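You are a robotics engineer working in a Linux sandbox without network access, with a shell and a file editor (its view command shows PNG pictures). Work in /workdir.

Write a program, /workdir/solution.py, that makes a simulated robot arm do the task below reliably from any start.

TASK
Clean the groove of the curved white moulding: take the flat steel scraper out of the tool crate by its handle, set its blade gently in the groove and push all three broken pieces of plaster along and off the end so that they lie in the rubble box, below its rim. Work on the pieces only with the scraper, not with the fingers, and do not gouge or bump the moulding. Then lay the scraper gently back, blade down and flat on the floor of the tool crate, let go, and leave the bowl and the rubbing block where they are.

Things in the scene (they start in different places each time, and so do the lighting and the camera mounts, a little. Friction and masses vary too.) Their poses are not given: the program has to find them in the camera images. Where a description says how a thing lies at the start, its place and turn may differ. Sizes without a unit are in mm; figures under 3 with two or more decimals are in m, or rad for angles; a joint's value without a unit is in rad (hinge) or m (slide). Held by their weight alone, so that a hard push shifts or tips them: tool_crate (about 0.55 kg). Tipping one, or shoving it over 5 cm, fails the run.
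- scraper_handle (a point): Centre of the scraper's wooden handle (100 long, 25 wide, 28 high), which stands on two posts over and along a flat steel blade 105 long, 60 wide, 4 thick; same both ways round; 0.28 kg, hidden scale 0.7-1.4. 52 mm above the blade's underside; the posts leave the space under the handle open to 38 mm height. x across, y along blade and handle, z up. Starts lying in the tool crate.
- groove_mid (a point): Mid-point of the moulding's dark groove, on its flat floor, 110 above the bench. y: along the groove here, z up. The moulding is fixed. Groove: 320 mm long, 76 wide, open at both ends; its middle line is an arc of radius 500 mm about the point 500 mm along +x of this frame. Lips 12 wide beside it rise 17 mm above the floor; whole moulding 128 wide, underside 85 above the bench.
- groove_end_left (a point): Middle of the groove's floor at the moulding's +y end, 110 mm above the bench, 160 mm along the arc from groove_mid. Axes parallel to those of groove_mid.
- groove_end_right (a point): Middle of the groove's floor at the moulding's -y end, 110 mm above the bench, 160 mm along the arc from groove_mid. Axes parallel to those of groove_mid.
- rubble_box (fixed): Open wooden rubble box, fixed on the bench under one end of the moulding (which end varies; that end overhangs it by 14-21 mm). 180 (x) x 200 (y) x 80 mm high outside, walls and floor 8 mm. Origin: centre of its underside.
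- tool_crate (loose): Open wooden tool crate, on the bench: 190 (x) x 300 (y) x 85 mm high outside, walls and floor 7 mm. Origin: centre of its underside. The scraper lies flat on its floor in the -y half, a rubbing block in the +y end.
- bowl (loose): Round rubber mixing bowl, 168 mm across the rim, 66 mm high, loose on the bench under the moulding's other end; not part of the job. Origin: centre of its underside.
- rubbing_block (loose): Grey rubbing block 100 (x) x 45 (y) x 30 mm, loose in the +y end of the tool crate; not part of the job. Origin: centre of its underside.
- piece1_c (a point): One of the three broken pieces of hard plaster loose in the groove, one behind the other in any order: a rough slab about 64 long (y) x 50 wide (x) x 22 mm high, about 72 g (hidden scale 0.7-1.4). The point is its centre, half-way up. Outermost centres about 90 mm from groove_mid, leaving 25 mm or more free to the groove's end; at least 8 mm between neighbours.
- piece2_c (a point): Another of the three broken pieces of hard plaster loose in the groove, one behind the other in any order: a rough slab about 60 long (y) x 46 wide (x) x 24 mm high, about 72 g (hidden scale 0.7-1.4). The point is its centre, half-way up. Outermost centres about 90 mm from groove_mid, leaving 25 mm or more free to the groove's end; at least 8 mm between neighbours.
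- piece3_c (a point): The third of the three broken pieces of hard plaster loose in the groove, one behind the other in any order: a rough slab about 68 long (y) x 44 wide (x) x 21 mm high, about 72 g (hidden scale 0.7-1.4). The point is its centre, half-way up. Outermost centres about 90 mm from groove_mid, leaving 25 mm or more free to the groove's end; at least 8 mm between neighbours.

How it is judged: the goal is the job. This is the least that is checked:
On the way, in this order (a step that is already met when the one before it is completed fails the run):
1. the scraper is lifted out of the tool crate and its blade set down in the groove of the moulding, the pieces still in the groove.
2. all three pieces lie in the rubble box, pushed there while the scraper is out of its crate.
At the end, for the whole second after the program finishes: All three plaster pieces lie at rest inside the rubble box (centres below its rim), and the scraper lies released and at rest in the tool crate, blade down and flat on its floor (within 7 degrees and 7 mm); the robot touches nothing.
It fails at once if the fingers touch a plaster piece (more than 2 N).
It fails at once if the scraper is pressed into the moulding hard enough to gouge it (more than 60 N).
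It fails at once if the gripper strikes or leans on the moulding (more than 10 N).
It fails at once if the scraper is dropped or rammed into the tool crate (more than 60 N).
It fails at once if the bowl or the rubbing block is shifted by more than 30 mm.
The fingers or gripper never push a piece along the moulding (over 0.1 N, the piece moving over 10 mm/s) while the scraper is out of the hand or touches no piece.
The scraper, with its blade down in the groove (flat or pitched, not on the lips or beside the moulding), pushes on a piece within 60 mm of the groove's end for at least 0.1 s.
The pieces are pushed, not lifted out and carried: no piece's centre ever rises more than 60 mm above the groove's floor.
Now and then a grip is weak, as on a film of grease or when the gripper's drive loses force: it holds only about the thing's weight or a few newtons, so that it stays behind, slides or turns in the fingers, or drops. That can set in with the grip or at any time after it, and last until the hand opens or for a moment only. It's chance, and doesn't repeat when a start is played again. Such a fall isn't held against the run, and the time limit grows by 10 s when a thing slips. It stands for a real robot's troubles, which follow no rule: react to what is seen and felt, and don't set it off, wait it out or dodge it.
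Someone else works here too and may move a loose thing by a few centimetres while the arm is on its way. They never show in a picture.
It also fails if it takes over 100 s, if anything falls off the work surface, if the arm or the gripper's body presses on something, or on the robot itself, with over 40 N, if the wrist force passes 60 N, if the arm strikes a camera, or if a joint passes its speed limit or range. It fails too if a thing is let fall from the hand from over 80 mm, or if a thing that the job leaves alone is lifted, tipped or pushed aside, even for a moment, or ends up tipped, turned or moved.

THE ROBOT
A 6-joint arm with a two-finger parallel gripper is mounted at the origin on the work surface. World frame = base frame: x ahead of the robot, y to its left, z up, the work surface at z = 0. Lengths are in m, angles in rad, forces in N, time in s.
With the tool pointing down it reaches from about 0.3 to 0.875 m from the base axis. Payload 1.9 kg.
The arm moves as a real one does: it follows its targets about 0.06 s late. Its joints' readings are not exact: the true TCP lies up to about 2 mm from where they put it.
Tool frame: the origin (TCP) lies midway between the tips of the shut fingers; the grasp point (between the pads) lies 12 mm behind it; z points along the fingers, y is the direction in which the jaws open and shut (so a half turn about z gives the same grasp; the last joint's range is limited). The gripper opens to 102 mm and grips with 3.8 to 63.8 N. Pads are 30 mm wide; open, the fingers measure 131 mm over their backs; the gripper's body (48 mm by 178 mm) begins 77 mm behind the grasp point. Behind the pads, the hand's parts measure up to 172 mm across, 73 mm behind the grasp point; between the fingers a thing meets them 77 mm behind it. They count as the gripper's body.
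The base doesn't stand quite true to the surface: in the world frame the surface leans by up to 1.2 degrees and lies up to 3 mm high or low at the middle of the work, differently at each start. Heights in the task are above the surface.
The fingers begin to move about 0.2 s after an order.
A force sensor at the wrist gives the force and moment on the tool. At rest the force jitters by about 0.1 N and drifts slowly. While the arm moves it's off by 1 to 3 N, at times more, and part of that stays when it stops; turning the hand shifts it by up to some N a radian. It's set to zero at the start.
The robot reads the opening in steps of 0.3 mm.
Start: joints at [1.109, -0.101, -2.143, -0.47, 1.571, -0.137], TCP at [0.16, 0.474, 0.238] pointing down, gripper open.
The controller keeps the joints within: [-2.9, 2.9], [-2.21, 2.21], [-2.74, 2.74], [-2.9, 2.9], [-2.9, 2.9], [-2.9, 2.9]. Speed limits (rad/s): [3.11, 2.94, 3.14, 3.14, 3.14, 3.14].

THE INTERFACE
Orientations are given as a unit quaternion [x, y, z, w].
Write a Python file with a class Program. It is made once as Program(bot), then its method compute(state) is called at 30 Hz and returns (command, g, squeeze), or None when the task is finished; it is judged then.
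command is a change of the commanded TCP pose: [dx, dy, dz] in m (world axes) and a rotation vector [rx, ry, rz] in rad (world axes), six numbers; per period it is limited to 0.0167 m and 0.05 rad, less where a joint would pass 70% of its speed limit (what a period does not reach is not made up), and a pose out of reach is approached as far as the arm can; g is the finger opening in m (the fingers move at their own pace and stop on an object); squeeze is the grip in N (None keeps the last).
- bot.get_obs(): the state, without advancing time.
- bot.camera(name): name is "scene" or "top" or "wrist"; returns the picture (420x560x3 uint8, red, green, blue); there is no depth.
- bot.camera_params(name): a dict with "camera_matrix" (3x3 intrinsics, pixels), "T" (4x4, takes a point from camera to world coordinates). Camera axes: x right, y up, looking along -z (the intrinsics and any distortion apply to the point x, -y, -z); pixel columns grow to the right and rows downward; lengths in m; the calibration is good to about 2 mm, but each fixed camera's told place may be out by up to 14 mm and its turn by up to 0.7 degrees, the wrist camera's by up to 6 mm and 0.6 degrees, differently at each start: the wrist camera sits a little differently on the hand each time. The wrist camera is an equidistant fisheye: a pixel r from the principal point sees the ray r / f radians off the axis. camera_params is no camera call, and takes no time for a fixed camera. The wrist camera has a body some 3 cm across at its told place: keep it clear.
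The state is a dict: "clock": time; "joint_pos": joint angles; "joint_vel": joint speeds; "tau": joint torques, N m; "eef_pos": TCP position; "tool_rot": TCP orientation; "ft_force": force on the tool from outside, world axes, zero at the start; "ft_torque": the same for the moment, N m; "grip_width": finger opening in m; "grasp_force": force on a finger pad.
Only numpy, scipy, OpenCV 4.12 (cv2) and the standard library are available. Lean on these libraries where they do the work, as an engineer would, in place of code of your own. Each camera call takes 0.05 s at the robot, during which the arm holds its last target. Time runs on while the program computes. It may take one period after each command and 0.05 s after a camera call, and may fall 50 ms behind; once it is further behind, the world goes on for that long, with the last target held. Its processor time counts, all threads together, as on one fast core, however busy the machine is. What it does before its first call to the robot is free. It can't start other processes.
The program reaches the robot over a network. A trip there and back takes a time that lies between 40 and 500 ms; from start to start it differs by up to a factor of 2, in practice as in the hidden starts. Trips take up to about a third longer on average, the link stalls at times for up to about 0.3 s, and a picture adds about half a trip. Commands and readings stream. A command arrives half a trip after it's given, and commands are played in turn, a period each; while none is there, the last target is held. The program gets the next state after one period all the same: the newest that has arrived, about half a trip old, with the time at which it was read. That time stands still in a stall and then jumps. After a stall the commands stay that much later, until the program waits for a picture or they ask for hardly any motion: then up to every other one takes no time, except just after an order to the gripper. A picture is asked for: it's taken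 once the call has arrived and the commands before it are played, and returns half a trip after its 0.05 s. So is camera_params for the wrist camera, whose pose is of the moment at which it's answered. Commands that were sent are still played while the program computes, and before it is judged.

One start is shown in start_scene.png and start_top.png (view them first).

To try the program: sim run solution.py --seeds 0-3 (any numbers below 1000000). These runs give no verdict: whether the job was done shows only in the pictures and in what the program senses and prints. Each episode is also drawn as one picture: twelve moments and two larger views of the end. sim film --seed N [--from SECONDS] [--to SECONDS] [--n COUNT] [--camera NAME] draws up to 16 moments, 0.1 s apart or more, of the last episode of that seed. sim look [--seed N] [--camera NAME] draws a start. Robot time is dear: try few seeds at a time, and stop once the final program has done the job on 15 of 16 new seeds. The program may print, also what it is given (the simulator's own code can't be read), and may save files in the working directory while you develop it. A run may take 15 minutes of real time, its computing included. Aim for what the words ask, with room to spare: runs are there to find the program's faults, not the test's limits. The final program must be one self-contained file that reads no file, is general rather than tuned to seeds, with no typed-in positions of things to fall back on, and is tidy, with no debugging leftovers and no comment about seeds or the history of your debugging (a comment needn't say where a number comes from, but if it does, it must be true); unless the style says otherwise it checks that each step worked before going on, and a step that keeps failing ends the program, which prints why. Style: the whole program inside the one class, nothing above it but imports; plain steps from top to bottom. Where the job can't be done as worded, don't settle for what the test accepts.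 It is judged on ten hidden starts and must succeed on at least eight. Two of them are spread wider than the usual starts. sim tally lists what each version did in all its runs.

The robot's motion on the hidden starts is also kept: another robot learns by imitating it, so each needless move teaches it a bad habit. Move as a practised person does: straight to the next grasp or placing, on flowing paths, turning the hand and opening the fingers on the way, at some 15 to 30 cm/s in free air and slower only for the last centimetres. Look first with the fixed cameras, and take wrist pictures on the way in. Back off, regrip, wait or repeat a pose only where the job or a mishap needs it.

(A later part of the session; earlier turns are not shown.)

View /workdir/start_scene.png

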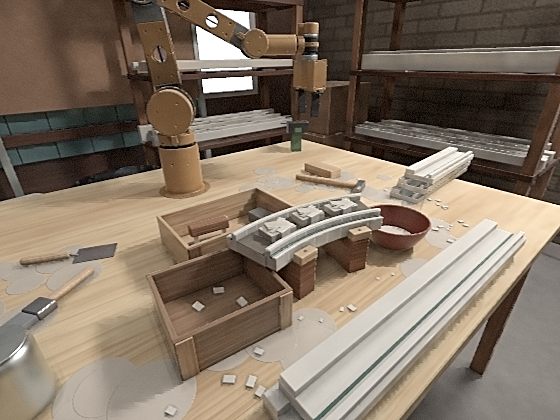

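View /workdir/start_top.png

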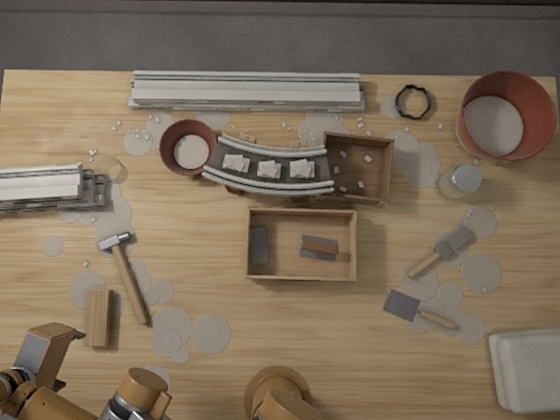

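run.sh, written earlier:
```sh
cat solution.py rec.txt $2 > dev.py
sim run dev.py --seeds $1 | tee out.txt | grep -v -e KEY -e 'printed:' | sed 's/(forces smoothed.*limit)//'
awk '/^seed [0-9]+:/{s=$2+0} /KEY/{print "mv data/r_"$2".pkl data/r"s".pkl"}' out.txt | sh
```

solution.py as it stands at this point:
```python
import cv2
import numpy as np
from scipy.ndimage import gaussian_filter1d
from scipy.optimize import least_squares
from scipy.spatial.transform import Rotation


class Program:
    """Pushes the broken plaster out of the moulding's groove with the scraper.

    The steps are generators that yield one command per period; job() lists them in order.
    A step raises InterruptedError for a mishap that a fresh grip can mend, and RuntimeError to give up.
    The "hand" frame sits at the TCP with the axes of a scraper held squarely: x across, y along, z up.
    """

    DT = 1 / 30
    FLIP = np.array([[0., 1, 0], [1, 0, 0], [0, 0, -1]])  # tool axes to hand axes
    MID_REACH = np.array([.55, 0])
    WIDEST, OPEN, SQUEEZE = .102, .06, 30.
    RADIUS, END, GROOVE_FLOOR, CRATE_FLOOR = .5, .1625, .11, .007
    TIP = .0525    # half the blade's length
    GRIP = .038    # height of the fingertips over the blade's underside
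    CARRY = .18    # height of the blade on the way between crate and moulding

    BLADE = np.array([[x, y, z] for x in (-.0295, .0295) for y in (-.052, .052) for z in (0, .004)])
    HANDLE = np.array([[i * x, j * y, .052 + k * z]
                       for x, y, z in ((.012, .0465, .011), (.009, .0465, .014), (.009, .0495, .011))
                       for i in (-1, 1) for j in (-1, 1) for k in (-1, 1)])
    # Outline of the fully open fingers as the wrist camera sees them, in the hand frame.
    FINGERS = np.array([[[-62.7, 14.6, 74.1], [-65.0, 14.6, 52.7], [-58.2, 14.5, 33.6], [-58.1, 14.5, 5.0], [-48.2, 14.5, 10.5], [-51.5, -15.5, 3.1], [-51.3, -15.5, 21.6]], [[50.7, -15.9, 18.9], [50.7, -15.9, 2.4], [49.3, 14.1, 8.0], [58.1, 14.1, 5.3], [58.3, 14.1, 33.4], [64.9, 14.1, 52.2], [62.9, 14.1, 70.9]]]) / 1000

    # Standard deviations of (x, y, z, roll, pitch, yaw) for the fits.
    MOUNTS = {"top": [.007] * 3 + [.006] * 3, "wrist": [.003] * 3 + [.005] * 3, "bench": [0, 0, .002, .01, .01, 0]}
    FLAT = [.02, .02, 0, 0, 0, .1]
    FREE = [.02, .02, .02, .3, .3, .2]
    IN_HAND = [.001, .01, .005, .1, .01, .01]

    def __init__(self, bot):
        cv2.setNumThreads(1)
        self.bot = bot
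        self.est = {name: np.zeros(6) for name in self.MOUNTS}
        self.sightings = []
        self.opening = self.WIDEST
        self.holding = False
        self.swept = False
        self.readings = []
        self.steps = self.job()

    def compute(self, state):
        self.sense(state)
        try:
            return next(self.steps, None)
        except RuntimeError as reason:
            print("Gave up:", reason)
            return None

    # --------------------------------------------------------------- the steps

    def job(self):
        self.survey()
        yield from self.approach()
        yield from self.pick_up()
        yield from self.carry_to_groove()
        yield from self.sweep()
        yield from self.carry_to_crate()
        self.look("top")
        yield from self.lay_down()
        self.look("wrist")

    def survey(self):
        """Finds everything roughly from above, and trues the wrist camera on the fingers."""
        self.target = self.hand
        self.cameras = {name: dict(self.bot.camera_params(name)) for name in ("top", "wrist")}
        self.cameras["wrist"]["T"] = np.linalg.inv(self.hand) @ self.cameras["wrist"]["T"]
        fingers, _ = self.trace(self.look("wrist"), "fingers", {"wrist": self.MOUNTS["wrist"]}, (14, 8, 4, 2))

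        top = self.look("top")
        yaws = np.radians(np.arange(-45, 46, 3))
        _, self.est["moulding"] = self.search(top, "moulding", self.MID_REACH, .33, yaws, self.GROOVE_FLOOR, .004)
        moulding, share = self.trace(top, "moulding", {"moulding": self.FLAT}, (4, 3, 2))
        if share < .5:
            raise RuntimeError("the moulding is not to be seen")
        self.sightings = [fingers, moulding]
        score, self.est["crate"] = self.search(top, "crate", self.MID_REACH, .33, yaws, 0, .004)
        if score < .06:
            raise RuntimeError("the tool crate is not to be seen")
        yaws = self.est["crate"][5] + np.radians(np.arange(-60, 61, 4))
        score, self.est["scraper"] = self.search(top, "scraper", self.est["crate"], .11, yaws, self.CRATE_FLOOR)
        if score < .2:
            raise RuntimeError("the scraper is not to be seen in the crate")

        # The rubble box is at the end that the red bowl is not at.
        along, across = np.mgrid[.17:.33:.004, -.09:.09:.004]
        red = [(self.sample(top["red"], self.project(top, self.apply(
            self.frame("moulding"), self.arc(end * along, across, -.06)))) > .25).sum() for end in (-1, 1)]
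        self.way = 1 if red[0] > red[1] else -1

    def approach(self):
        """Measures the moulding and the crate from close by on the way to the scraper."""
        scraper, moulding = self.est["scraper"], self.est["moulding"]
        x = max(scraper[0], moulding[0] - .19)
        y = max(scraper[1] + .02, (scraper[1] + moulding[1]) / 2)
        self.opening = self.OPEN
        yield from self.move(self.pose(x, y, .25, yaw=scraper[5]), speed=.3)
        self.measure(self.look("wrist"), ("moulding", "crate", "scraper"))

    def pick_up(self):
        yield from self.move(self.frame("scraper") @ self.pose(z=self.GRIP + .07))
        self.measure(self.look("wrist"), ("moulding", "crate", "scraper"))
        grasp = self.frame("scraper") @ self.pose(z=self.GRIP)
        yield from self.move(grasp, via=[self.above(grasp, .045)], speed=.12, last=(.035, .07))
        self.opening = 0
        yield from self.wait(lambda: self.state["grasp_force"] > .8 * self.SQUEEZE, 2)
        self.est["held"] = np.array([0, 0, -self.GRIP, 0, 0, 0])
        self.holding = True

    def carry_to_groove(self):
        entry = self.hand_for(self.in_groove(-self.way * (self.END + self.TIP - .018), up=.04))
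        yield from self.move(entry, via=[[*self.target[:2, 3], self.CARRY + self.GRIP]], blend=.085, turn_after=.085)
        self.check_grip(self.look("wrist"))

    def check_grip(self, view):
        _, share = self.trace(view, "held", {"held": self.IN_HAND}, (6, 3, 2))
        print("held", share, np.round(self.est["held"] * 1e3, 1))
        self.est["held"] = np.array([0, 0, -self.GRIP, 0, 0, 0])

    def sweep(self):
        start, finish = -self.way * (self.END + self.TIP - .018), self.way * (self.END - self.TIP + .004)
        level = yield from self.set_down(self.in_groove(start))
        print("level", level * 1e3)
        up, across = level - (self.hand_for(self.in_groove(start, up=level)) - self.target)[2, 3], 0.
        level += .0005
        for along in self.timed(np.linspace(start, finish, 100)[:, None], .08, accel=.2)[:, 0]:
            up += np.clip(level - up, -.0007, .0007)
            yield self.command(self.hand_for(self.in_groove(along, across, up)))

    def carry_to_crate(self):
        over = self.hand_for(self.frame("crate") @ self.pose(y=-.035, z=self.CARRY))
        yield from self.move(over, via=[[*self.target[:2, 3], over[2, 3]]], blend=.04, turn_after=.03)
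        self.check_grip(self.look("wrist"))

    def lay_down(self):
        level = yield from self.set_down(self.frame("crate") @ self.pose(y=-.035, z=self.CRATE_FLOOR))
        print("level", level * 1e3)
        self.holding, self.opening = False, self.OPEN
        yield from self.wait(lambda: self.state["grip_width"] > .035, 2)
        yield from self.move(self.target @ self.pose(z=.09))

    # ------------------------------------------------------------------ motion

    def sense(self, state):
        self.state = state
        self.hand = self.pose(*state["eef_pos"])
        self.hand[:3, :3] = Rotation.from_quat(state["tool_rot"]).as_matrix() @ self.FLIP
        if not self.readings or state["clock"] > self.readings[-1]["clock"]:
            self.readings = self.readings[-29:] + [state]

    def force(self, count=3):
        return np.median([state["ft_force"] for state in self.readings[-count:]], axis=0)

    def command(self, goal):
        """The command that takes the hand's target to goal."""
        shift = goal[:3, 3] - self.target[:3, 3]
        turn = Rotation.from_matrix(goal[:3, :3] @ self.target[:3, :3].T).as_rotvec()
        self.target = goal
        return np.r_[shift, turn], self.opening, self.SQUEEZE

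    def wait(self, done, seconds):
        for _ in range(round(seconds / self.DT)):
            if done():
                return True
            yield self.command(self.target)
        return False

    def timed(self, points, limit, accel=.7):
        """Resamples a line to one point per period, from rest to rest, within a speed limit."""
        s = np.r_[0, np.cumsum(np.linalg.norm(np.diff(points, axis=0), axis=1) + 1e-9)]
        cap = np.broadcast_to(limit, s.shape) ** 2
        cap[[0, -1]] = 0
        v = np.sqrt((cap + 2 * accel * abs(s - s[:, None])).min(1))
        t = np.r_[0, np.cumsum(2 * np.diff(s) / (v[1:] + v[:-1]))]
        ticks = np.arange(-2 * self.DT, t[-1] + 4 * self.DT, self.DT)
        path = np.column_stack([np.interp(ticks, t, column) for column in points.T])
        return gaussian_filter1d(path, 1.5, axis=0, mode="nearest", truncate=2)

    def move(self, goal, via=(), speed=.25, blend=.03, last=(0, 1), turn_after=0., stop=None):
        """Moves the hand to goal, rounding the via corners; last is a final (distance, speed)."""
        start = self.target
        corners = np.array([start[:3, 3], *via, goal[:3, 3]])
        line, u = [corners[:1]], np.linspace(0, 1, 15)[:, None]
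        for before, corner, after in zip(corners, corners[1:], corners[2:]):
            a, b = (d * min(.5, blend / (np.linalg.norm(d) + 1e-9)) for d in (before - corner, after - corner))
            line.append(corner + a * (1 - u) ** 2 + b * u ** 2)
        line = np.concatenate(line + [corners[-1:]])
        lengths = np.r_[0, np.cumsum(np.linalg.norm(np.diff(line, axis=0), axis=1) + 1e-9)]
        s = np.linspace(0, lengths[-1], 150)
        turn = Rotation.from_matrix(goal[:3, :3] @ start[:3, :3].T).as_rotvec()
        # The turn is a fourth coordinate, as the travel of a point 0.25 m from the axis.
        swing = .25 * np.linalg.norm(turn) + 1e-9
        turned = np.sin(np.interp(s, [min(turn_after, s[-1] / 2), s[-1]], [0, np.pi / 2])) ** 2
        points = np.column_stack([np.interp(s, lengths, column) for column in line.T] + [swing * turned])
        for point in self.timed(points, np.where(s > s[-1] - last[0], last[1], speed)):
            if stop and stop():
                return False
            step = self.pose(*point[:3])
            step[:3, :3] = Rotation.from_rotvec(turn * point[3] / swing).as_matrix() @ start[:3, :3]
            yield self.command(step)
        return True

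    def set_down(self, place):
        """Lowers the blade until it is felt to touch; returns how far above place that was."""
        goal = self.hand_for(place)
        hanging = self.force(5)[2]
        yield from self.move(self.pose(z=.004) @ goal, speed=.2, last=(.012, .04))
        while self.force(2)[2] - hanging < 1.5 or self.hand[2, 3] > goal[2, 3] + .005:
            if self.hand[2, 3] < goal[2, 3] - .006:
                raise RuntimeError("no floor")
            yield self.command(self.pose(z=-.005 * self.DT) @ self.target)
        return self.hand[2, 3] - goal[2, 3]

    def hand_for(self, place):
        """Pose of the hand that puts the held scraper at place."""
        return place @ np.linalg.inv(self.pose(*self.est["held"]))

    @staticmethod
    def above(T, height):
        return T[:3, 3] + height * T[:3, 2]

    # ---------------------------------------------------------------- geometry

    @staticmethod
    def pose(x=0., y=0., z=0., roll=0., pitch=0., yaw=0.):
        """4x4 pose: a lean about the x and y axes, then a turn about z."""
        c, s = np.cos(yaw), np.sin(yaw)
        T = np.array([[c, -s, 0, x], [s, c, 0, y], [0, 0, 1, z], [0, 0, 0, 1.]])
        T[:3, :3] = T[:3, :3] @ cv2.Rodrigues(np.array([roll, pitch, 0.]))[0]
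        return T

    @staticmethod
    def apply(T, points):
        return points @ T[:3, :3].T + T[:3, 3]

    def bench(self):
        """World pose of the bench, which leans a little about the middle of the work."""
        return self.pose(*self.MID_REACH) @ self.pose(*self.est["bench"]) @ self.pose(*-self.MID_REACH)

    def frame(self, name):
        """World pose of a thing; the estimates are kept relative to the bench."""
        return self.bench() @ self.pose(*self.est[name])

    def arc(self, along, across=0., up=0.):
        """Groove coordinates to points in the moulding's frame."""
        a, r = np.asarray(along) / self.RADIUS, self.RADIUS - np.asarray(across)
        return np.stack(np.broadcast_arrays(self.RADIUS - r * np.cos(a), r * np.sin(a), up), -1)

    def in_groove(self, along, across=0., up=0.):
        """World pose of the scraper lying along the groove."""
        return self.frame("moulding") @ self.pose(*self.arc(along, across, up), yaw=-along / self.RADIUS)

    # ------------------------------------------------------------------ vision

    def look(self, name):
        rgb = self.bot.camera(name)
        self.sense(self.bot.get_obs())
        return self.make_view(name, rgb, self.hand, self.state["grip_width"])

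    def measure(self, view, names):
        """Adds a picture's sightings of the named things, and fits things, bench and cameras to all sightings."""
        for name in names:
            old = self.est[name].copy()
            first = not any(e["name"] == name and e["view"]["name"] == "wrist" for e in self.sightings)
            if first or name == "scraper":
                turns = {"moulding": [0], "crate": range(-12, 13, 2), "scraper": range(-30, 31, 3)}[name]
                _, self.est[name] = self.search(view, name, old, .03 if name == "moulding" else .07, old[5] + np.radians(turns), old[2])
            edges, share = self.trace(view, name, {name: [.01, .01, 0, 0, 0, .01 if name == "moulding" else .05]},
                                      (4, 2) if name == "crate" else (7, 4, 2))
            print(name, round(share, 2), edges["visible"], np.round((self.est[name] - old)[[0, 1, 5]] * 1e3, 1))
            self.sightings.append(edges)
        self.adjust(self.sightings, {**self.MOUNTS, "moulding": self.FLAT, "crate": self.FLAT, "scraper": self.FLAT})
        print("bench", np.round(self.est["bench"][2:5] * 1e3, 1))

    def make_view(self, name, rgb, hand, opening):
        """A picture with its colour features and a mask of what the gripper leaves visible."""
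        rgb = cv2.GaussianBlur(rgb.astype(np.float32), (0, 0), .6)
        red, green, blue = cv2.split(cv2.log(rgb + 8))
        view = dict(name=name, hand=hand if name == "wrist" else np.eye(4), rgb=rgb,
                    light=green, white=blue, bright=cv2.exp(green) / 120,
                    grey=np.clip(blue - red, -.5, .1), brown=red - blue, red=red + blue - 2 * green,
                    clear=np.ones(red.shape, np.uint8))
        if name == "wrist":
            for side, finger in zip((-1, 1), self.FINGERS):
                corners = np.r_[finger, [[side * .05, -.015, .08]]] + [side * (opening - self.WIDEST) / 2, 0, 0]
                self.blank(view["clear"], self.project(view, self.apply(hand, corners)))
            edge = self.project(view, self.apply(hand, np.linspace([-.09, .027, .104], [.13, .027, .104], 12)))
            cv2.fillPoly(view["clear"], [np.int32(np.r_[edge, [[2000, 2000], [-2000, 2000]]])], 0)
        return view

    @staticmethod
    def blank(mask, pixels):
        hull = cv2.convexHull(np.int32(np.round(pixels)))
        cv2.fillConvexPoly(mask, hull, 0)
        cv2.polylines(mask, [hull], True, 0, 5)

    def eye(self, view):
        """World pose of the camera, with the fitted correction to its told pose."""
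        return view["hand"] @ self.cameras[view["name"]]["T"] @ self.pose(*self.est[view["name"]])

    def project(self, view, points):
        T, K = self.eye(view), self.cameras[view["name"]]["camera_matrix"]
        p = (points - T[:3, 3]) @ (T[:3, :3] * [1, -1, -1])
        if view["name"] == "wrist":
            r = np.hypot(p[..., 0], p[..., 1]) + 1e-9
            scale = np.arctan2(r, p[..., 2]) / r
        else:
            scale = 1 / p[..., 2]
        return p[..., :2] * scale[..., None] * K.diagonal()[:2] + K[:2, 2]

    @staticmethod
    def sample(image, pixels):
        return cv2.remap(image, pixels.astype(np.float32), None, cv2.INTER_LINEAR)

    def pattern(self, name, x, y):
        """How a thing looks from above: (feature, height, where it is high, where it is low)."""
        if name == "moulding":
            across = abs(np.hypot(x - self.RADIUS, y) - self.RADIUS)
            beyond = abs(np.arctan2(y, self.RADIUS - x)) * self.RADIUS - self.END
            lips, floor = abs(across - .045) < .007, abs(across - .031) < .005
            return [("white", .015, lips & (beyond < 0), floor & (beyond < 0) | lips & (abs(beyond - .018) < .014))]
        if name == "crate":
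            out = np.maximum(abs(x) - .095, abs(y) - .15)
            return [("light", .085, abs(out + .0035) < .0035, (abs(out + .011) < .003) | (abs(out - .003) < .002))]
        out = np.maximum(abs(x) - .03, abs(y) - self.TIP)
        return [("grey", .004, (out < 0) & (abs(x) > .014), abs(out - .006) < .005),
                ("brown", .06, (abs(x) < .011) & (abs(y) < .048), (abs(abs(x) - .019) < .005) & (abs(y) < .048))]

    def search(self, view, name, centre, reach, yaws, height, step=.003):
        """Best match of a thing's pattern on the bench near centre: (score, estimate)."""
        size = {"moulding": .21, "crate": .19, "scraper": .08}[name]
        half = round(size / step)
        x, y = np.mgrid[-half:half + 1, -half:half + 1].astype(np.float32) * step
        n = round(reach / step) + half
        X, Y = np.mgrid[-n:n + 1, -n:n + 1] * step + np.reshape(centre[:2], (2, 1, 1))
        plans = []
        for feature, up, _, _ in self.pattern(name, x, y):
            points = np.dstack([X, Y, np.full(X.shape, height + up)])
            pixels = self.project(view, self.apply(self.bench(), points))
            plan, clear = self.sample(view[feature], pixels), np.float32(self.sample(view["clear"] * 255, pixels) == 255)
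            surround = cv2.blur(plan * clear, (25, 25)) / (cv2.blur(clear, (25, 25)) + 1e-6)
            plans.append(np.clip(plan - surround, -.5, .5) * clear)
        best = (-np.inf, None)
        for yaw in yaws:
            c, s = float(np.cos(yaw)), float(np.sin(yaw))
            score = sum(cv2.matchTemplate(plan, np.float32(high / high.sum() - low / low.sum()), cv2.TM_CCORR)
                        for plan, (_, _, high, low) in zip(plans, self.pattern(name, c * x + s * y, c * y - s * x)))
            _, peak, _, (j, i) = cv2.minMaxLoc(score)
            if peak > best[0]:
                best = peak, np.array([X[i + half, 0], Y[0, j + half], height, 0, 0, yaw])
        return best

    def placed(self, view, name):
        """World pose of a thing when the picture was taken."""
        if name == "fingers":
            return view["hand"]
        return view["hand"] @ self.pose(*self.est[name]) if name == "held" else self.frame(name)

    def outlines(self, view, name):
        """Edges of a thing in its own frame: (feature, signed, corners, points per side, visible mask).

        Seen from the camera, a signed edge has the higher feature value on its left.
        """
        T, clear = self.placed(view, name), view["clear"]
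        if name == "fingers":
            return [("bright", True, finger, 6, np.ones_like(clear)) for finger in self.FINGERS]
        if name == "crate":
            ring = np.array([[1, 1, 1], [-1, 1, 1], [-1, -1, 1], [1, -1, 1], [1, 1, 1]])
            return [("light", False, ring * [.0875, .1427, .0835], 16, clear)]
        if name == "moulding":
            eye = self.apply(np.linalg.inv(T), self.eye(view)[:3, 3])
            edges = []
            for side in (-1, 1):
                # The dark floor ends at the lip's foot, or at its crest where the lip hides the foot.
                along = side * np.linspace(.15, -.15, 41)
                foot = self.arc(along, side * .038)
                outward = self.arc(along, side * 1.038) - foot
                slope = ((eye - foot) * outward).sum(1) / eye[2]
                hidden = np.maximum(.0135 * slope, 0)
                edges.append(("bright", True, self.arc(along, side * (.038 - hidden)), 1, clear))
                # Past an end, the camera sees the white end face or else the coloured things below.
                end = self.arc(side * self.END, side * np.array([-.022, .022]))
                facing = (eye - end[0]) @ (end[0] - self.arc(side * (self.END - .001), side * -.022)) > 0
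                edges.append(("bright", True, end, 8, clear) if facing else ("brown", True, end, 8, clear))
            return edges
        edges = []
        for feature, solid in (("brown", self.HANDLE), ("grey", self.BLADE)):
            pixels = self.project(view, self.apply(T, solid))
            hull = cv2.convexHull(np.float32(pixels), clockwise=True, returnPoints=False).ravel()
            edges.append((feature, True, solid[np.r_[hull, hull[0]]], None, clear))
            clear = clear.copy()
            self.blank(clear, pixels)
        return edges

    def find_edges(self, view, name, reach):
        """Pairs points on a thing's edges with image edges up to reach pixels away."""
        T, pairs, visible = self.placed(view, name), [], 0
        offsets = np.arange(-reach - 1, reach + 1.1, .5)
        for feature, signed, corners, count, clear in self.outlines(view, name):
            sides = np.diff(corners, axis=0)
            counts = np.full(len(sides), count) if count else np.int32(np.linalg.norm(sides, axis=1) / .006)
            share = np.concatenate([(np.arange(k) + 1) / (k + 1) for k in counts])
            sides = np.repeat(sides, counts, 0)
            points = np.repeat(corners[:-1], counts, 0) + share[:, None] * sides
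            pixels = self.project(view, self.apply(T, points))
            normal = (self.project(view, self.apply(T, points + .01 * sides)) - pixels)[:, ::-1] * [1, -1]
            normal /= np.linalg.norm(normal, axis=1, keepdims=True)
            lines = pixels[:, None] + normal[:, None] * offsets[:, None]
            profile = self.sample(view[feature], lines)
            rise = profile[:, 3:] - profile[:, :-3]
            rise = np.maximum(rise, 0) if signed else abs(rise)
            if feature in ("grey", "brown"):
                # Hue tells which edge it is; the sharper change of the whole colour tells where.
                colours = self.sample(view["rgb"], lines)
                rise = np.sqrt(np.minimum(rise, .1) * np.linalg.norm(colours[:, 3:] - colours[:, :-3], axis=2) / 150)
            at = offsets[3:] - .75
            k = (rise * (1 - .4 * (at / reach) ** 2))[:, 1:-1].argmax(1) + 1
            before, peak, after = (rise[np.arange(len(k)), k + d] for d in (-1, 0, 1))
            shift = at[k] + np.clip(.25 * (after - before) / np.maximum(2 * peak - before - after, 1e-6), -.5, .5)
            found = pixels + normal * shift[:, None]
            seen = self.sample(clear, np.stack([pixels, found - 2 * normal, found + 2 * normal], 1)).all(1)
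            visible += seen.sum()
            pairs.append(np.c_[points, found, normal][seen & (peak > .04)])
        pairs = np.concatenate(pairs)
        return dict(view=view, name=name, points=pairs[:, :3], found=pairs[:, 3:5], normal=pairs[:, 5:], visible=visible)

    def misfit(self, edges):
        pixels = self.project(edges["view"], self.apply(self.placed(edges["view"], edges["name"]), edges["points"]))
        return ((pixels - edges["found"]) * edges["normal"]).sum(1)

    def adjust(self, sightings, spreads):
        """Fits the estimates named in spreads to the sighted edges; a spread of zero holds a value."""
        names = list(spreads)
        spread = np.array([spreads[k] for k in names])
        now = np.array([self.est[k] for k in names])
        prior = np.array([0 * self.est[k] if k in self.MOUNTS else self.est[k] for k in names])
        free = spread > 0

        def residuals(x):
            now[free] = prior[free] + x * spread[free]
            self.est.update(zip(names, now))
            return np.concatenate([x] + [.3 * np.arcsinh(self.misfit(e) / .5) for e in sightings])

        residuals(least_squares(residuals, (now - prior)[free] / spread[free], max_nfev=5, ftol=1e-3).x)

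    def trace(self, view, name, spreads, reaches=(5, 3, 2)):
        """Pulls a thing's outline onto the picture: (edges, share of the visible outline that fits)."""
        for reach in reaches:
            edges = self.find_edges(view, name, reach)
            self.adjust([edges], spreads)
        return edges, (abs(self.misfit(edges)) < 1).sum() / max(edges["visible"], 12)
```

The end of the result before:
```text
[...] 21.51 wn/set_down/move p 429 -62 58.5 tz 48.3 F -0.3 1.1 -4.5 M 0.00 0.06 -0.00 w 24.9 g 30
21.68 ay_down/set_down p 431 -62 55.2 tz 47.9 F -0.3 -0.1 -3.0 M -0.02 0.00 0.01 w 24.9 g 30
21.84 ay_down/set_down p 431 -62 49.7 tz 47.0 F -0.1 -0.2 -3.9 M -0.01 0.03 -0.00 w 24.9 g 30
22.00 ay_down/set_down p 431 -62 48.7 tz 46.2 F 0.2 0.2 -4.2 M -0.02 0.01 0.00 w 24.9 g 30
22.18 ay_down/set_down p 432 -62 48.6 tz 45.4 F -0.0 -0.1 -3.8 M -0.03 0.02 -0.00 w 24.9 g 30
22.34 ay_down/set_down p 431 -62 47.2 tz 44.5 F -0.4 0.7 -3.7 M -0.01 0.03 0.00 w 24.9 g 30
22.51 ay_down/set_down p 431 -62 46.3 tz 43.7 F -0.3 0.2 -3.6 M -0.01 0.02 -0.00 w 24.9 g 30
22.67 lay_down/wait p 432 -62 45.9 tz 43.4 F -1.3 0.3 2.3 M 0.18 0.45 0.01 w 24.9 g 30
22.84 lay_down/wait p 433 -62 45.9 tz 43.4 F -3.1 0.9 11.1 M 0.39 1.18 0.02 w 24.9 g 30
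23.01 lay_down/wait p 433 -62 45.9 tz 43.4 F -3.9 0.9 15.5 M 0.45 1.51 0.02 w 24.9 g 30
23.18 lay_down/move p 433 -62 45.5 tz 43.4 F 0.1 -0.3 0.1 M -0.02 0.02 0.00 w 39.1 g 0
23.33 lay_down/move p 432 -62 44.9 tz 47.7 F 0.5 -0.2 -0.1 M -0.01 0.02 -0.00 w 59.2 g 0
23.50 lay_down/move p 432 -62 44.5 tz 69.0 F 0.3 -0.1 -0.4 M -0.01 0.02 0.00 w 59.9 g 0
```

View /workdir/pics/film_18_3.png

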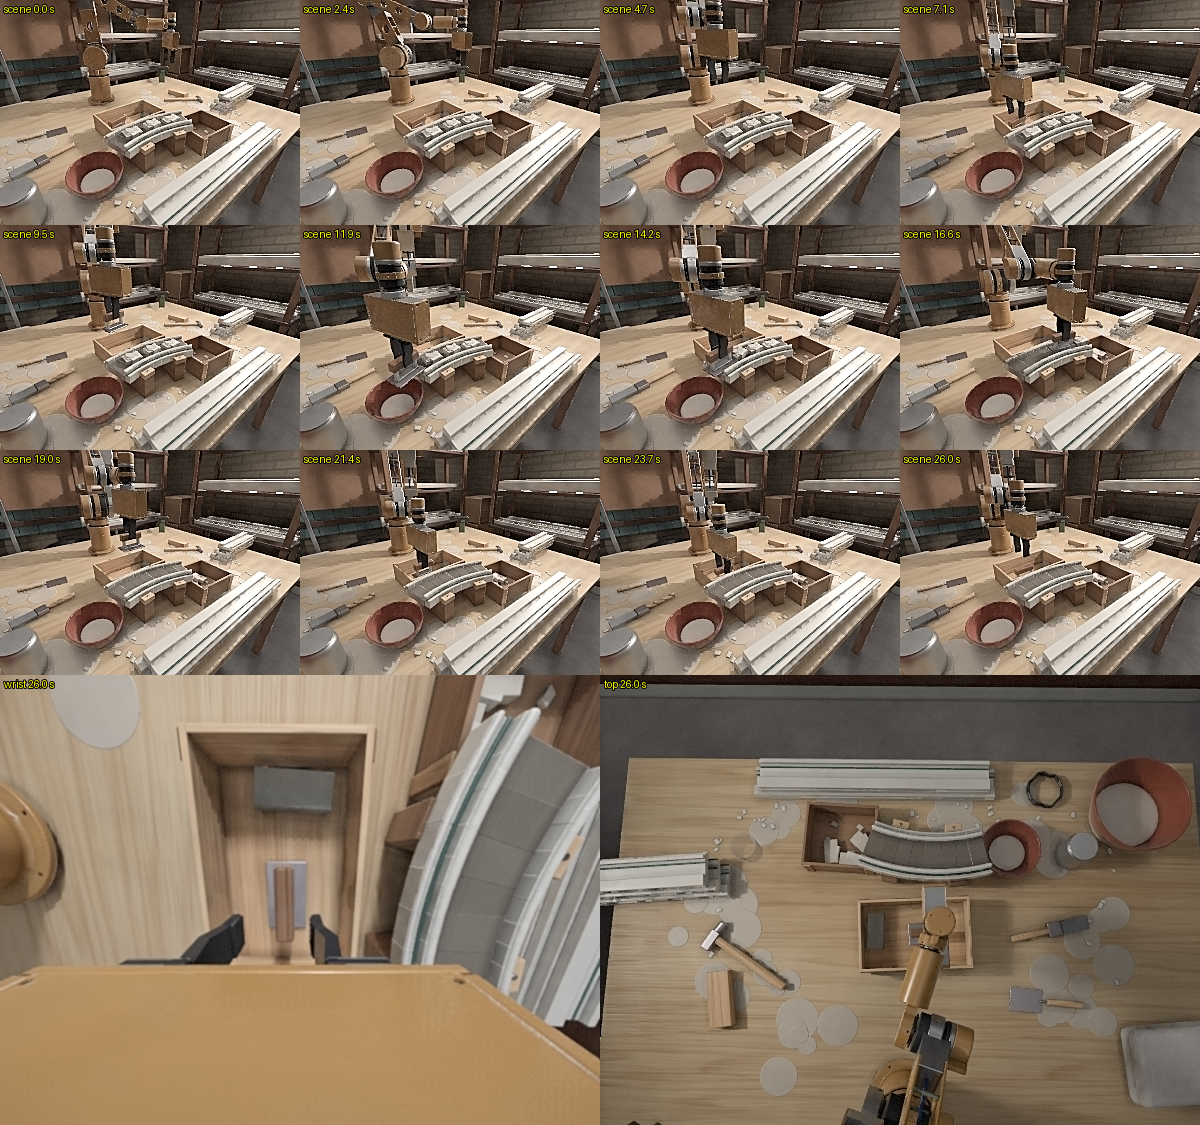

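```bash
cd /workdir; cat > ed.py <<'E'
import re
def put(s,start,end,new):
    a=s.index(start);b=s.index(end,a+1);return s[:a]+new+s[b:]
def rep(s,a,b):
    assert s.count(a)==1,(a,s.count(a));return s.replace(a,b)
E
python3 - <<'E'
from ed import *
s=open('solution.py').read()
s=put(s,'    FINGERS = ','\n    # Standard','''    FINGERS = np.array([
        [[-62.7, 14.6, 74.1], [-65, 14.6, 52.7], [-58.2, 14.5, 33.6], [-58.1, 14.5, 5], [-48.2, 14.5, 10.5],
         [-51.5, -15.5, 3.1], [-51.3, -15.5, 21.6]],
        [[50.7, -15.9, 18.9], [50.7, -15.9, 2.4], [49.3, 14.1, 8], [58.1, 14.1, 5.3], [58.3, 14.1, 33.4],
         [64.9, 14.1, 52.2], [62.9, 14.1, 70.9]]]) / 1000
''')
s=rep(s,'.102, .06, 30.','.102, .068, 24.')
s=rep(s,'''        self.swept = False
''','''        self.pushing = False    # the scraper was last held in the groove, behind the pieces
''')
s=put(s,'    def job(','    def survey(','''    def job(self):
        self.survey()
        yield from self.approach()
        clean = False
        for attempt in range(5):
            try:
                yield from self.pick_up()
                if not clean:
                    yield from self.set_in_groove()
                    yield from self.push()
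                yield from self.put_back()
            except InterruptedError as mishap:
                print("Mishap:", mishap)
                yield from self.recover()
            clean = self.groove_is_clean()
            if clean and self.lies_in_crate():
                print("Done: the groove is clean and the scraper is back in its crate.")
                return
        raise RuntimeError("the job is still not done after five grips")

''')
s=rep(s,'''        self.way = 1 if red[0] > red[1] else -1
''','''        if max(red) < 2 * min(red) + 50:
            raise RuntimeError("cannot tell the bowl from the rubble box")
        self.way = 1 if red[0] > red[1] else -1
        self.old_rubble = self.rubble(top)
''')
s=put(s,'        self.measure(self.look("wrist"), ("moulding", "crate", "scraper"))','    # ------------------------------------------------------------------ motion','''        view = self.look("wrist")
        _, self.est["moulding"] = self.search(view, "moulding", moulding, .035, moulding[5:], moulding[2])
        edges, share = self.trace(view, "moulding", {"moulding": [.01, .01, 0, 0, 0, .01]}, (7, 4, 2))
        if share < .3:
            raise RuntimeError("the wrist camera does not see the moulding")
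        self.sightings += [e for e in (edges, self.sight_crate(view), self.sight_scraper(view)) if e]
        self.adjust_scene()

        yield from self.move(self.grasp_pose() @ self.pose(z=self.HOVER))
        view = self.look("wrist")
        edges = self.sight_scraper(view)
        if not edges:
            yield from self.find_scraper(self.frame("scraper"))
            return
        self.sightings += [edges, self.find_edges(view, "moulding", 6)]
        self.adjust_scene()

    def pick_up(self):
        """Comes down from above the scraper and grips its handle."""
        grasp = self.grasp_pose()
        across = (np.linalg.inv(self.frame("crate")) @ grasp)[0, 3]
        if self.lies_in_crate():
            self.opening = np.clip(2 * (.065 - abs(across)), .032, self.OPEN)    # clear of the crate's walls
        idle = self.force()
        arrived = yield from self.move(grasp, via=[self.apply(grasp, np.array([0, 0, .05]))], speed=.15, blend=.015,
                                       last=(.03, .07), stop=lambda: np.linalg.norm(self.force() - idle) > 8)
        if not arrived:
            raise InterruptedError("the fingers met something on the way to the handle")
        self.opening = 0
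        yield from self.wait(lambda: self.state["grasp_force"] > .7 * self.SQUEEZE, 2)
        self.est["held"] = np.array([0, 0, -self.GRIP, 0, 0, 0])
        if not self.has_handle() or self.grip_is_weak(1):
            raise InterruptedError("no firm grip on the handle")
        self.holding = True

    def set_in_groove(self):
        """Carries the scraper to the end by the bowl and sets the front of its blade on the groove's floor."""
        along, across, up = self.groove_coordinates(self.target @ self.pose(*self.est["held"]))
        if self.pushing and abs(along) < self.END and abs(across) < .012 and abs(up) < .008:
            return
        self.pushing = False
        behind = -self.way * (self.END + self.TIP + .005)
        yield from self.carry(self.in_groove(behind, up=.04))
        if not self.sits_squarely(self.look("wrist")):
            raise InterruptedError("the scraper has shifted in the fingers")
        # Gliding in through the open end, the blade cannot land on top of a piece.
        glide = self.hand_for(self.in_groove(behind, up=.009))[:3, 3]
        yield from self.set_down(self.in_groove(behind + self.way * .025), via=[glide])

    def push(self):
        """Slides the blade along the arc to the end by the box, giving way to the floor and the lips."""
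        start, across, up = self.groove_coordinates(self.target @ self.pose(*self.est["held"]))
        path = self.timed(np.linspace([start], [self.way * (self.END - self.TIP + .006)], 100), .09, accel=.25)[:, 0]
        begin, lift, sideways = self.hand, .0003, 0.
        askew = Rotation.from_matrix(self.hand_for(self.in_groove(start))[:3, :3].T @ self.target[:3, :3]).as_rotvec()
        for tick, along in enumerate(path):
            self.pushing = abs(along) < self.END - .02
            load = (self.force(5) - self.hanging) @ self.hand[:3, :3]
            if np.linalg.norm(self.hand[:3, 3] - begin[:3, 3]) > .005:
                if np.linalg.norm(load) > 25:
                    self.pushing = False
                    yield from self.move(self.hand, speed=.15)
                    raise InterruptedError("the blade is jammed")
                lift = min(lift + np.clip(load[2] - 2.5, 0, 6) * .0005 * self.DT, .005)
                sideways = np.clip(sideways + np.sign(load[0]) * (abs(load[0]) > 3) * .003 * self.DT, -.006, .006)
            fade = max(1 - tick / 20, 0)
            place = self.in_groove(along, fade * across + sideways, up + lift)
            yield self.command(self.hand_for(place) @ self.pose(0, 0, 0, *fade * askew))
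            self.mind_grip()

    def put_back(self):
        """Lays the scraper on the free part of the crate's floor and lets go."""
        spot = self.pose(y=-.035, z=self.CRATE_FLOOR)
        yield from self.carry(self.frame("crate") @ spot @ self.pose(z=self.CARRY - self.CRATE_FLOOR))
        view = self.look("wrist")
        square = self.sits_squarely(view)
        self.sight_crate(view)
        yield from self.set_down(self.frame("crate") @ spot, doubt=.005 if square else .012)
        yield from self.let_go()

    def let_go(self):
        """Opens the fingers, draws them off the handle and sees how the scraper lies."""
        left_at = self.hand @ self.pose(*self.est["held"])
        self.holding, self.opening = False, self.OPEN
        if not (yield from self.wait(lambda: self.state["grip_width"] > .03, 2.5)):
            raise RuntimeError("the fingers do not open")
        yield from self.move(self.pose(z=np.clip(.25 - self.target[2, 3], .001, self.HOVER)) @ self.target)
        in_groove = self.pushing or left_at[2, 3] > .1 and abs(self.groove_coordinates(left_at)[1]) < .04
        self.est["scraper"] = np.r_[left_at[:2, 3], self.GROOVE_FLOOR if in_groove else self.CRATE_FLOOR,
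                                    0, 0, np.arctan2(left_at[1, 0], left_at[0, 0])]
        if not self.sight_scraper(self.look("wrist")):
            yield from self.find_scraper(left_at)

    def recover(self):
        """Ends with the scraper at rest and located, and the open hand above it."""
        resting = self.pushing and self.groove_coordinates(self.target)[2] < self.GRIP + .01
        if self.holding and self.has_handle() and not resting:
            try:
                self.wary = False
                if self.pushing:
                    yield from self.set_down(self.in_groove(self.way * (self.END - self.TIP)))
                else:
                    return (yield from self.put_back())
            except InterruptedError as mishap:
                print("Mishap:", mishap)
            finally:
                self.wary = True
        yield from self.let_go()

    def find_scraper(self, near):
        yield from self.move(self.pose(near[0, 3], near[1, 3], .27), via=[[*self.target[:2, 3], .27]])
        self.look("wrist")
        self.look("top")
        raise RuntimeError("the scraper is lost")

    # -------------------------------------------------------------- the checks

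    def has_handle(self):
        return .018 < self.state["grip_width"] < .034

    def grip_is_weak(self, count=3):
        return all(state["grasp_force"] < .5 * self.SQUEEZE for state in self.readings[-count:])

    def mind_grip(self):
        if self.holding and not self.has_handle():
            raise InterruptedError("the scraper has left the fingers")
        if self.holding and self.wary and self.grip_is_weak():
            raise InterruptedError("the grip has gone weak")

    def sits_squarely(self, view):
        """Whether the scraper sits in the fingers as it was gripped; if not, its place in them is updated."""
        self.mind_grip()
        square, tries = np.array([0, 0, -self.GRIP, 0, 0, 0]), []
        for y, z, roll in product((0, -.012, .012, -.024, .024, -.036, .036), (0, -.012), (0, -.25, .25)):
            self.est["held"] = square + [0, y, z, roll, 0, 0]
            _, share = self.trace(view, "held", {"held": self.IN_HAND}, (8, 4, 2))
            tries.append((share, self.est["held"]))
            if len(tries) == 1: print("DBG held", share, np.round(self.est["held"] * 1e3, 1))
            if len(tries) == 1 and share > .55 and (abs(self.est["held"] - square)[1:4] < [.007, .007, .09]).all():
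                self.est["held"] = square
                return True
        self.est["held"] = max(tries, key=lambda t: t[0])[1]
        print("DBG held", max(t[0] for t in tries), np.round(self.est["held"] * 1e3, 1))
        return False

    def lies_in_crate(self):
        T = np.linalg.inv(self.frame("crate")) @ self.frame("scraper")
        return (abs(T[:3, 3] - [0, 0, self.CRATE_FLOOR]) < [.088, .143, .005]).all() and T[2, 2] > np.cos(.1)

    def groove_is_clean(self):
        """Whether no plaster shows in the groove; if so, it has to show in the rubble box."""
        top = self.look("top")
        along, across = np.mgrid[-.15:.15:.003, -.06:.06:.003]
        pixels = self.project(top, self.apply(self.frame("moulding"), self.arc(along, across, .015)))
        white, clear = self.sample(top["white"], pixels), self.sample(top["clear"], pixels) > 0
        plaster = white > np.percentile(white[across > .038], 75) - .25
        print("DBG groove", (plaster & clear & (abs(across) < .024)).sum() * 9, "rubble", round((self.rubble(top) - self.old_rubble) * 1e6))
        if (plaster & clear & (abs(across) < .024)).sum() * .003 ** 2 > .3 * self.PIECE_AREA:
            return False
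        if self.rubble(top) - self.old_rubble < .7 * self.PIECE_AREA:
            raise RuntimeError("the pieces have left the groove but do not show in the rubble box")
        return True

    def rubble(self, top):
        """Area of plaster seen through the rubble box's mouth."""
        x, y = np.mgrid[-.045:.105:.003, .175:.32:.003]
        points = np.dstack([x, self.way * y, np.full(x.shape, -.03)])
        return (self.sample(top["grey"], self.project(top, self.apply(self.frame("moulding"), points))) > -.3).sum() * .003 ** 2

''')
s=rep(s,"        self.readings = []\n","        self.wary = True        # a weak grip interrupts the step\n        self.readings = []\n")
s=rep(s,"    CARRY = .18 ","    HOVER = .07    # height of the last look over the grasp\n    PIECE_AREA = .06 * .046\n    CARRY = .18 ")
s=rep(s,"import cv2\n","from itertools import product\n\nimport cv2\n")
s=rep(s,"""            yield self.command(step)
""","""            yield self.command(step)
            self.mind_grip()
""")
s=put(s,'    def set_down(','    def hand_for','''    def carry(self, place):
        """Lifts the scraper clear of what is around it and takes it to place."""
        height = max(self.CARRY + self.GRIP, self.target[2, 3])
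        rise = height - self.target[2, 3]
        try:
            yield from self.move(self.hand_for(place), via=[[*self.target[:2, 3], height]], blend=rise / 2, turn_after=rise / 2)
        finally:
            self.pushing = self.pushing and abs(self.groove_coordinates(self.hand)[1]) < .01

    def set_down(self, place, via=(), doubt=.005):
        """Lowers the blade on to place, feeling for the floor within the doubt about its height."""
        goal = self.hand_for(place)
        self.hanging = self.force(1)
        yield from self.move(self.pose(z=doubt) @ goal, via, speed=.2, blend=.015, last=(.012, .05),
                             stop=lambda: self.force()[2] - self.hanging[2] > 6)
        for _ in range(round(8 / self.DT)):
            settled = np.ptp([state["eef_pos"] for state in self.readings[-5:]], axis=0).max() < .002
            if self.force(2)[2] - self.hanging[2] > (1.6 if settled else 6):
                print("DBG level", round((self.hand[2, 3] - goal[2, 3]) * 1e3, 1))
                # The readings are late: take back what has been ordered beyond the touch.
                yield self.command(self.pose(z=min(self.hand[2, 3] - self.target[2, 3], .01)) @ self.target)
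                return
            if self.hand[2, 3] < goal[2, 3] - doubt - .002:
                break
            sink = .004 * self.DT * (self.hand[2, 3] - self.target[2, 3] < .003)
            yield self.command(self.pose(z=-sink) @ self.target)
            self.mind_grip()
        raise InterruptedError("no floor is felt under the blade")

    def grasp_pose(self):
        return self.frame("scraper") @ self.pose(z=self.GRIP)

''')
s=put(s,'    @staticmethod\n    def above','    # ---------------------------------------------------------------- geometry','')
s=rep(s,'''    # ------------------------------------------------------------------ vision''','''    def groove_coordinates(self, T):
        """(along, across, up) of a world pose."""
        x, y, z = (np.linalg.inv(self.frame("moulding")) @ T)[:3, 3]
        return np.arctan2(y, self.RADIUS - x) * self.RADIUS, self.RADIUS - np.hypot(y, self.RADIUS - x), z

    # ------------------------------------------------------------------ vision''')
s=put(s,'    def measure(','    def make_view','''    def sight_crate(self, view):
        return self.sight(view, "crate", range(-14, 15, 2), (4, 2), .4)

    def sight_scraper(self, view):
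        return self.sight(view, "scraper", range(-32, 33, 4), (7, 4, 2), .45)

    def sight(self, view, name, turns, reaches, enough):
        """Finds a loose thing that lies flat near where it was last seen; returns its edges, or None."""
        old = self.est[name].copy()
        score, self.est[name] = self.search(view, name, old, .07, old[5] + np.radians(turns), old[2])
        edges, share = self.trace(view, name, {name: self.FLAT}, reaches)
        print("DBG", name, round(score, 2), round(share, 2), edges["visible"], np.round((self.est[name] - old)[[0, 1, 5]] * 1e3, 1))
        if share < enough:
            self.est[name] = old
            return None
        if (abs(self.est[name] - old)[[0, 1, 5]] > [.005, .005, .06]).any():
            self.sightings = [e for e in self.sightings if e["name"] != name]    # it has been moved
        return edges

    def adjust_scene(self):
        """Fits the things, the bench and the camera mounts to all sightings together."""
        self.adjust(self.sightings, {**self.MOUNTS, "moulding": self.FLAT, "crate": self.FLAT, "scraper": self.FLAT})
        print("DBG bench", np.round(self.est["bench"][2:5] * 1e3, 1))

''')
s=rep(s,'''[[2000, 2000], [-2000, 2000]]])], 0)
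''','''[[2000, 2000], [-2000, 2000]]])], 0)
        else:
            body = np.array(list(product((-.09, .09), (-.03, .03), (.085, .19))))
            self.blank(view["clear"], self.project(view, self.apply(hand, body)))
''')
s=rep(s,'''        self.sightings += [e for e in (edges, self.sight_crate(view), self.sight_scraper(view)) if e]
''','''        seen = edges, self.sight_crate(view), self.sight_scraper(view)
        self.sightings += [edges for edges in seen if edges]
''')
s=rep(s,'''        self.sightings = []
''','''        self.est["held"] = np.array([0, 0, -self.GRIP, 0, 0, 0])
        self.sightings = []
''')
open('solution.py','w').write(s)
E
sh run.sh 4-11 | grep -v drawn
```

```text
seed 4: ran (23.87 s, 0.36 s of it while the program computed)
  peaks : {'wrist_N': 10.58, 'joint_speed': 0.36}
    DBG crate 0.17 0.68 47 [  8.1 -12.4  26. ]
    DBG scraper 0.61 0.77 86 [  6.2 -13.3   1. ]
    DBG bench [ 2.  -3.3  9. ]
    DBG scraper 0.53 0.91 85 [ 1.3  0.8 -1.7]
    DBG bench [ 3.8 -4.4  6.2]
    DBG held 0.8571428571428571 [ -0.4   0.7 -39.8  30.    1.5   5.3]
    DBG level 3.5
    DBG held 0.9047619047619048 [ -0.2   0.7 -41.7  33.   -9.1   4.1]
    DBG crate 0.2 1.0 45 [-1.3 -0.8 -2.1]
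    DBG level 4.4
    DBG scraper 0.54 0.92 84 [-2.4  0.8  7.4]
    DBG groove 0 rubble 5841
    Done: the groove is clean and the scraper is back in its crate.
seed 5: ran (30.52 s, 0.44 s of it while the program computed)
  peaks : {'wrist_N': 12.26, 'joint_speed': 0.38}
    DBG crate 0.26 0.63 54 [-0.6 -3.3 -6. ]
    DBG scraper 0.54 0.89 83 [-1.1 -5.8 18.7]
    DBG bench [0.2 2.3 8.5]
    DBG scraper 0.52 0.91 86 [ 1.5 -0.1  2.9]
    DBG bench [1.6 2.7 2.3]
    Mishap: the scraper has left the fingers
    DBG scraper 0.58 0.88 82 [-1.2 -0.7 -5.2]
    DBG groove 6480 rubble 18
    DBG held 0.875 [ -0.2   0.9 -40.7  50.3   5.9  -1.6]
    DBG level -0.4
    DBG held 0.8780487804878049 [ -0.2   0.5 -41.   39.9   6.5  -0.3]
    DBG crate 0.22 0.93 45 [-1.3 -0.4 -3.6]
    DBG level 2.0
    DBG scraper 0.55 0.91 85 [-2.1  0.3 -8.2]
    DBG groove 0 rubble 5877
    Done: the groove is clean and the scraper is back in its crate.
seed 6: ran (25.73 s, 0.38 s of it while the program computed)
  peaks : {'wrist_N': 8.33, 'joint_speed': 0.35}
    DBG crate 0.18 0.55 53 [ -4.4   0.7 -14.4]
    DBG scraper 0.62 0.91 85 [-1.2 -3.8  6.7]
    DBG bench [ 0.9 -2.   9.2]
    DBG scraper 0.61 0.77 86 [ 1.5 -0.6  2.1]
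    DBG bench [ 3.  -3.3  3.2]
    DBG held 0.8571428571428571 [ -0.7   3.4 -35.7  40.9   9.5   4. ]
    DBG level -2.3
    DBG held 0.9285714285714286 [ -0.7   2.4 -37.9  25.6   6.7  -1.5]
    DBG crate 0.24 0.67 54 [-0.5  0.2 -0.1]
    DBG level 1.8
    DBG scraper 0.61 0.91 86 [-2.1  2.8  4.7]
    DBG groove 0 rubble 5364
    Done: the groove is clean and the scraper is back in its crate.
seed 7: ran (26.45 s, 0.37 s of it while the program computed)
  peaks : {'wrist_N': 16.69, 'joint_speed': 0.37}
    DBG crate 0.21 0.55 55 [ 2.1 -1.1 18. ]
    DBG scraper 0.54 0.72 86 [ -0.   -4.6 -20.7]
    DBG bench [ 2.9  3.9 -5.9]
    DBG scraper 0.48 0.8 85 [ 0.8  0.8 -4.8]
    DBG bench [  5.1   5.7 -12.2]
    DBG held 0.8333333333333334 [ -0.9  -0.3 -38.8 -11.2   3.6  -0.4]
    DBG level 2.7
    DBG held 0.8604651162790697 [ -0.5   0.4 -41.8   5.9  -2.    5.5]
    DBG crate 0.17 0.83 53 [-1.  -0.8 -5.6]
    DBG level 1.9
    DBG scraper 0.49 0.8 85 [-1.8  0.3 17.3]
    DBG groove 0 rubble 4824
    Done: the groove is clean and the scraper is back in its crate.
seed 8: ran (27.34 s, 0.37 s of it while the program computed)
  peaks : {'wrist_N': 15.83, 'joint_speed': 0.36}
    DBG crate 0.22 0.57 53 [ 0.5  2.1 34.8]
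    DBG scraper 0.63 0.92 84 [ 0.7  3.5 -4.4]
    DBG bench [1.8 1.4 3. ]
    DBG scraper 0.59 0.84 85 [ 0.8  0.5 -0.4]
    DBG bench [ 3.5  5.9 -3.8]
    DBG held 0.7317073170731707 [ -0.5   1.4 -39.6  31.3   2.6   4.8]
    DBG level 0.9
    DBG held 0.9047619047619048 [  0.1   1.1 -41.4  24.7  -7.4   0.2]
    DBG crate 0.21 0.66 53 [-2.3 -1.4 -2. ]
    DBG level 1.9
    DBG scraper 0.57 0.82 85 [-1.3  1.4 -2.2]
    DBG groove 0 rubble 5229
    Done: the groove is clean and the scraper is back in its crate.
seed 9: ran (25.05 s, 0.35 s of it while the program computed)
  peaks : {'wrist_N': 11.0, 'joint_speed': 0.34}
    DBG crate 0.18 0.65 51 [-11.9 -14.1   1.2]
    DBG scraper 0.48 0.94 85 [-11.3 -12.2  46. ]
    DBG bench [0.1 4.5 4.9]
    DBG scraper 0.5 0.79 86 [ 1.6 -0.3 -0.8]
    DBG bench [2.7 1.9 3.8]
    DBG held 0.9512195121951219 [ -0.5   0.6 -38.4  15.4  10.6   4.4]
    DBG level 1.6
    DBG held 0.775 [ -0.3  -0.8 -37.6   6.4  -1.5  -1.4]
    DBG crate 0.21 0.85 54 [-1.8 -1.  -0.1]
    DBG level 1.6
    DBG scraper 0.49 0.88 86 [-1.7  1.2  0.7]
    DBG groove 0 rubble 4725
    Done: the groove is clean and the scraper is back in its crate.
seed 10: stopped at 1.37 s: the program stopped with an error, or used up its computing time (1.37 s)
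  peaks : {'wrist_N': 0.02, 'joint_speed': 0.0}
    Traceback (most recent call last):
      File "/workdir/dev.py", line 665, in compute
        pickle.dump(dict(pics=s.pics, log=s.log, cameras=s.cameras, est=s.est, way=s.way), open('/workdir/data/r_%d.pkl' % k, 'wb'))
                                                                                   ^^^^^
    AttributeError: 'Program' object has no attribute 'way'. Did you mean: 'wary'?
    Gave up: cannot tell the bowl from the rubble box
seed 11: ran (26.39 s, 0.36 s of it while the program computed)
  peaks : {'wrist_N': 13.3, 'joint_speed': 0.38}
    DBG crate 0.22 0.84 56 [16.6 -7.4 15.6]
    DBG scraper 0.68 0.85 85 [ 16.8  -5.2 -29.3]
    DBG bench [  0.   -1.4 -11. ]
    DBG scraper 0.6 0.86 86 [ 1.2 -0.1 -0.7]
    DBG bench [  0.7  -0.2 -16.3]
    DBG held 0.9047619047619048 [ -0.6   1.9 -37.3  21.6   7.8   3.3]
    DBG level 2.1
    DBG held 0.9761904761904762 [ -0.4   0.7 -37.8 -23.    1.4   2.3]
    DBG crate 0.19 0.76 54 [-2.5 -1.8 -5.1]
    DBG level 1.4
    DBG scraper 0.6 0.88 85 [-1.2  1.6 -0.6]
    DBG groove 0 rubble 5058
    Done: the groove is clean and the scraper is back in its crate.
8 run
mv: cannot stat 'data/r_71832847.pkl': No such file or directory
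```

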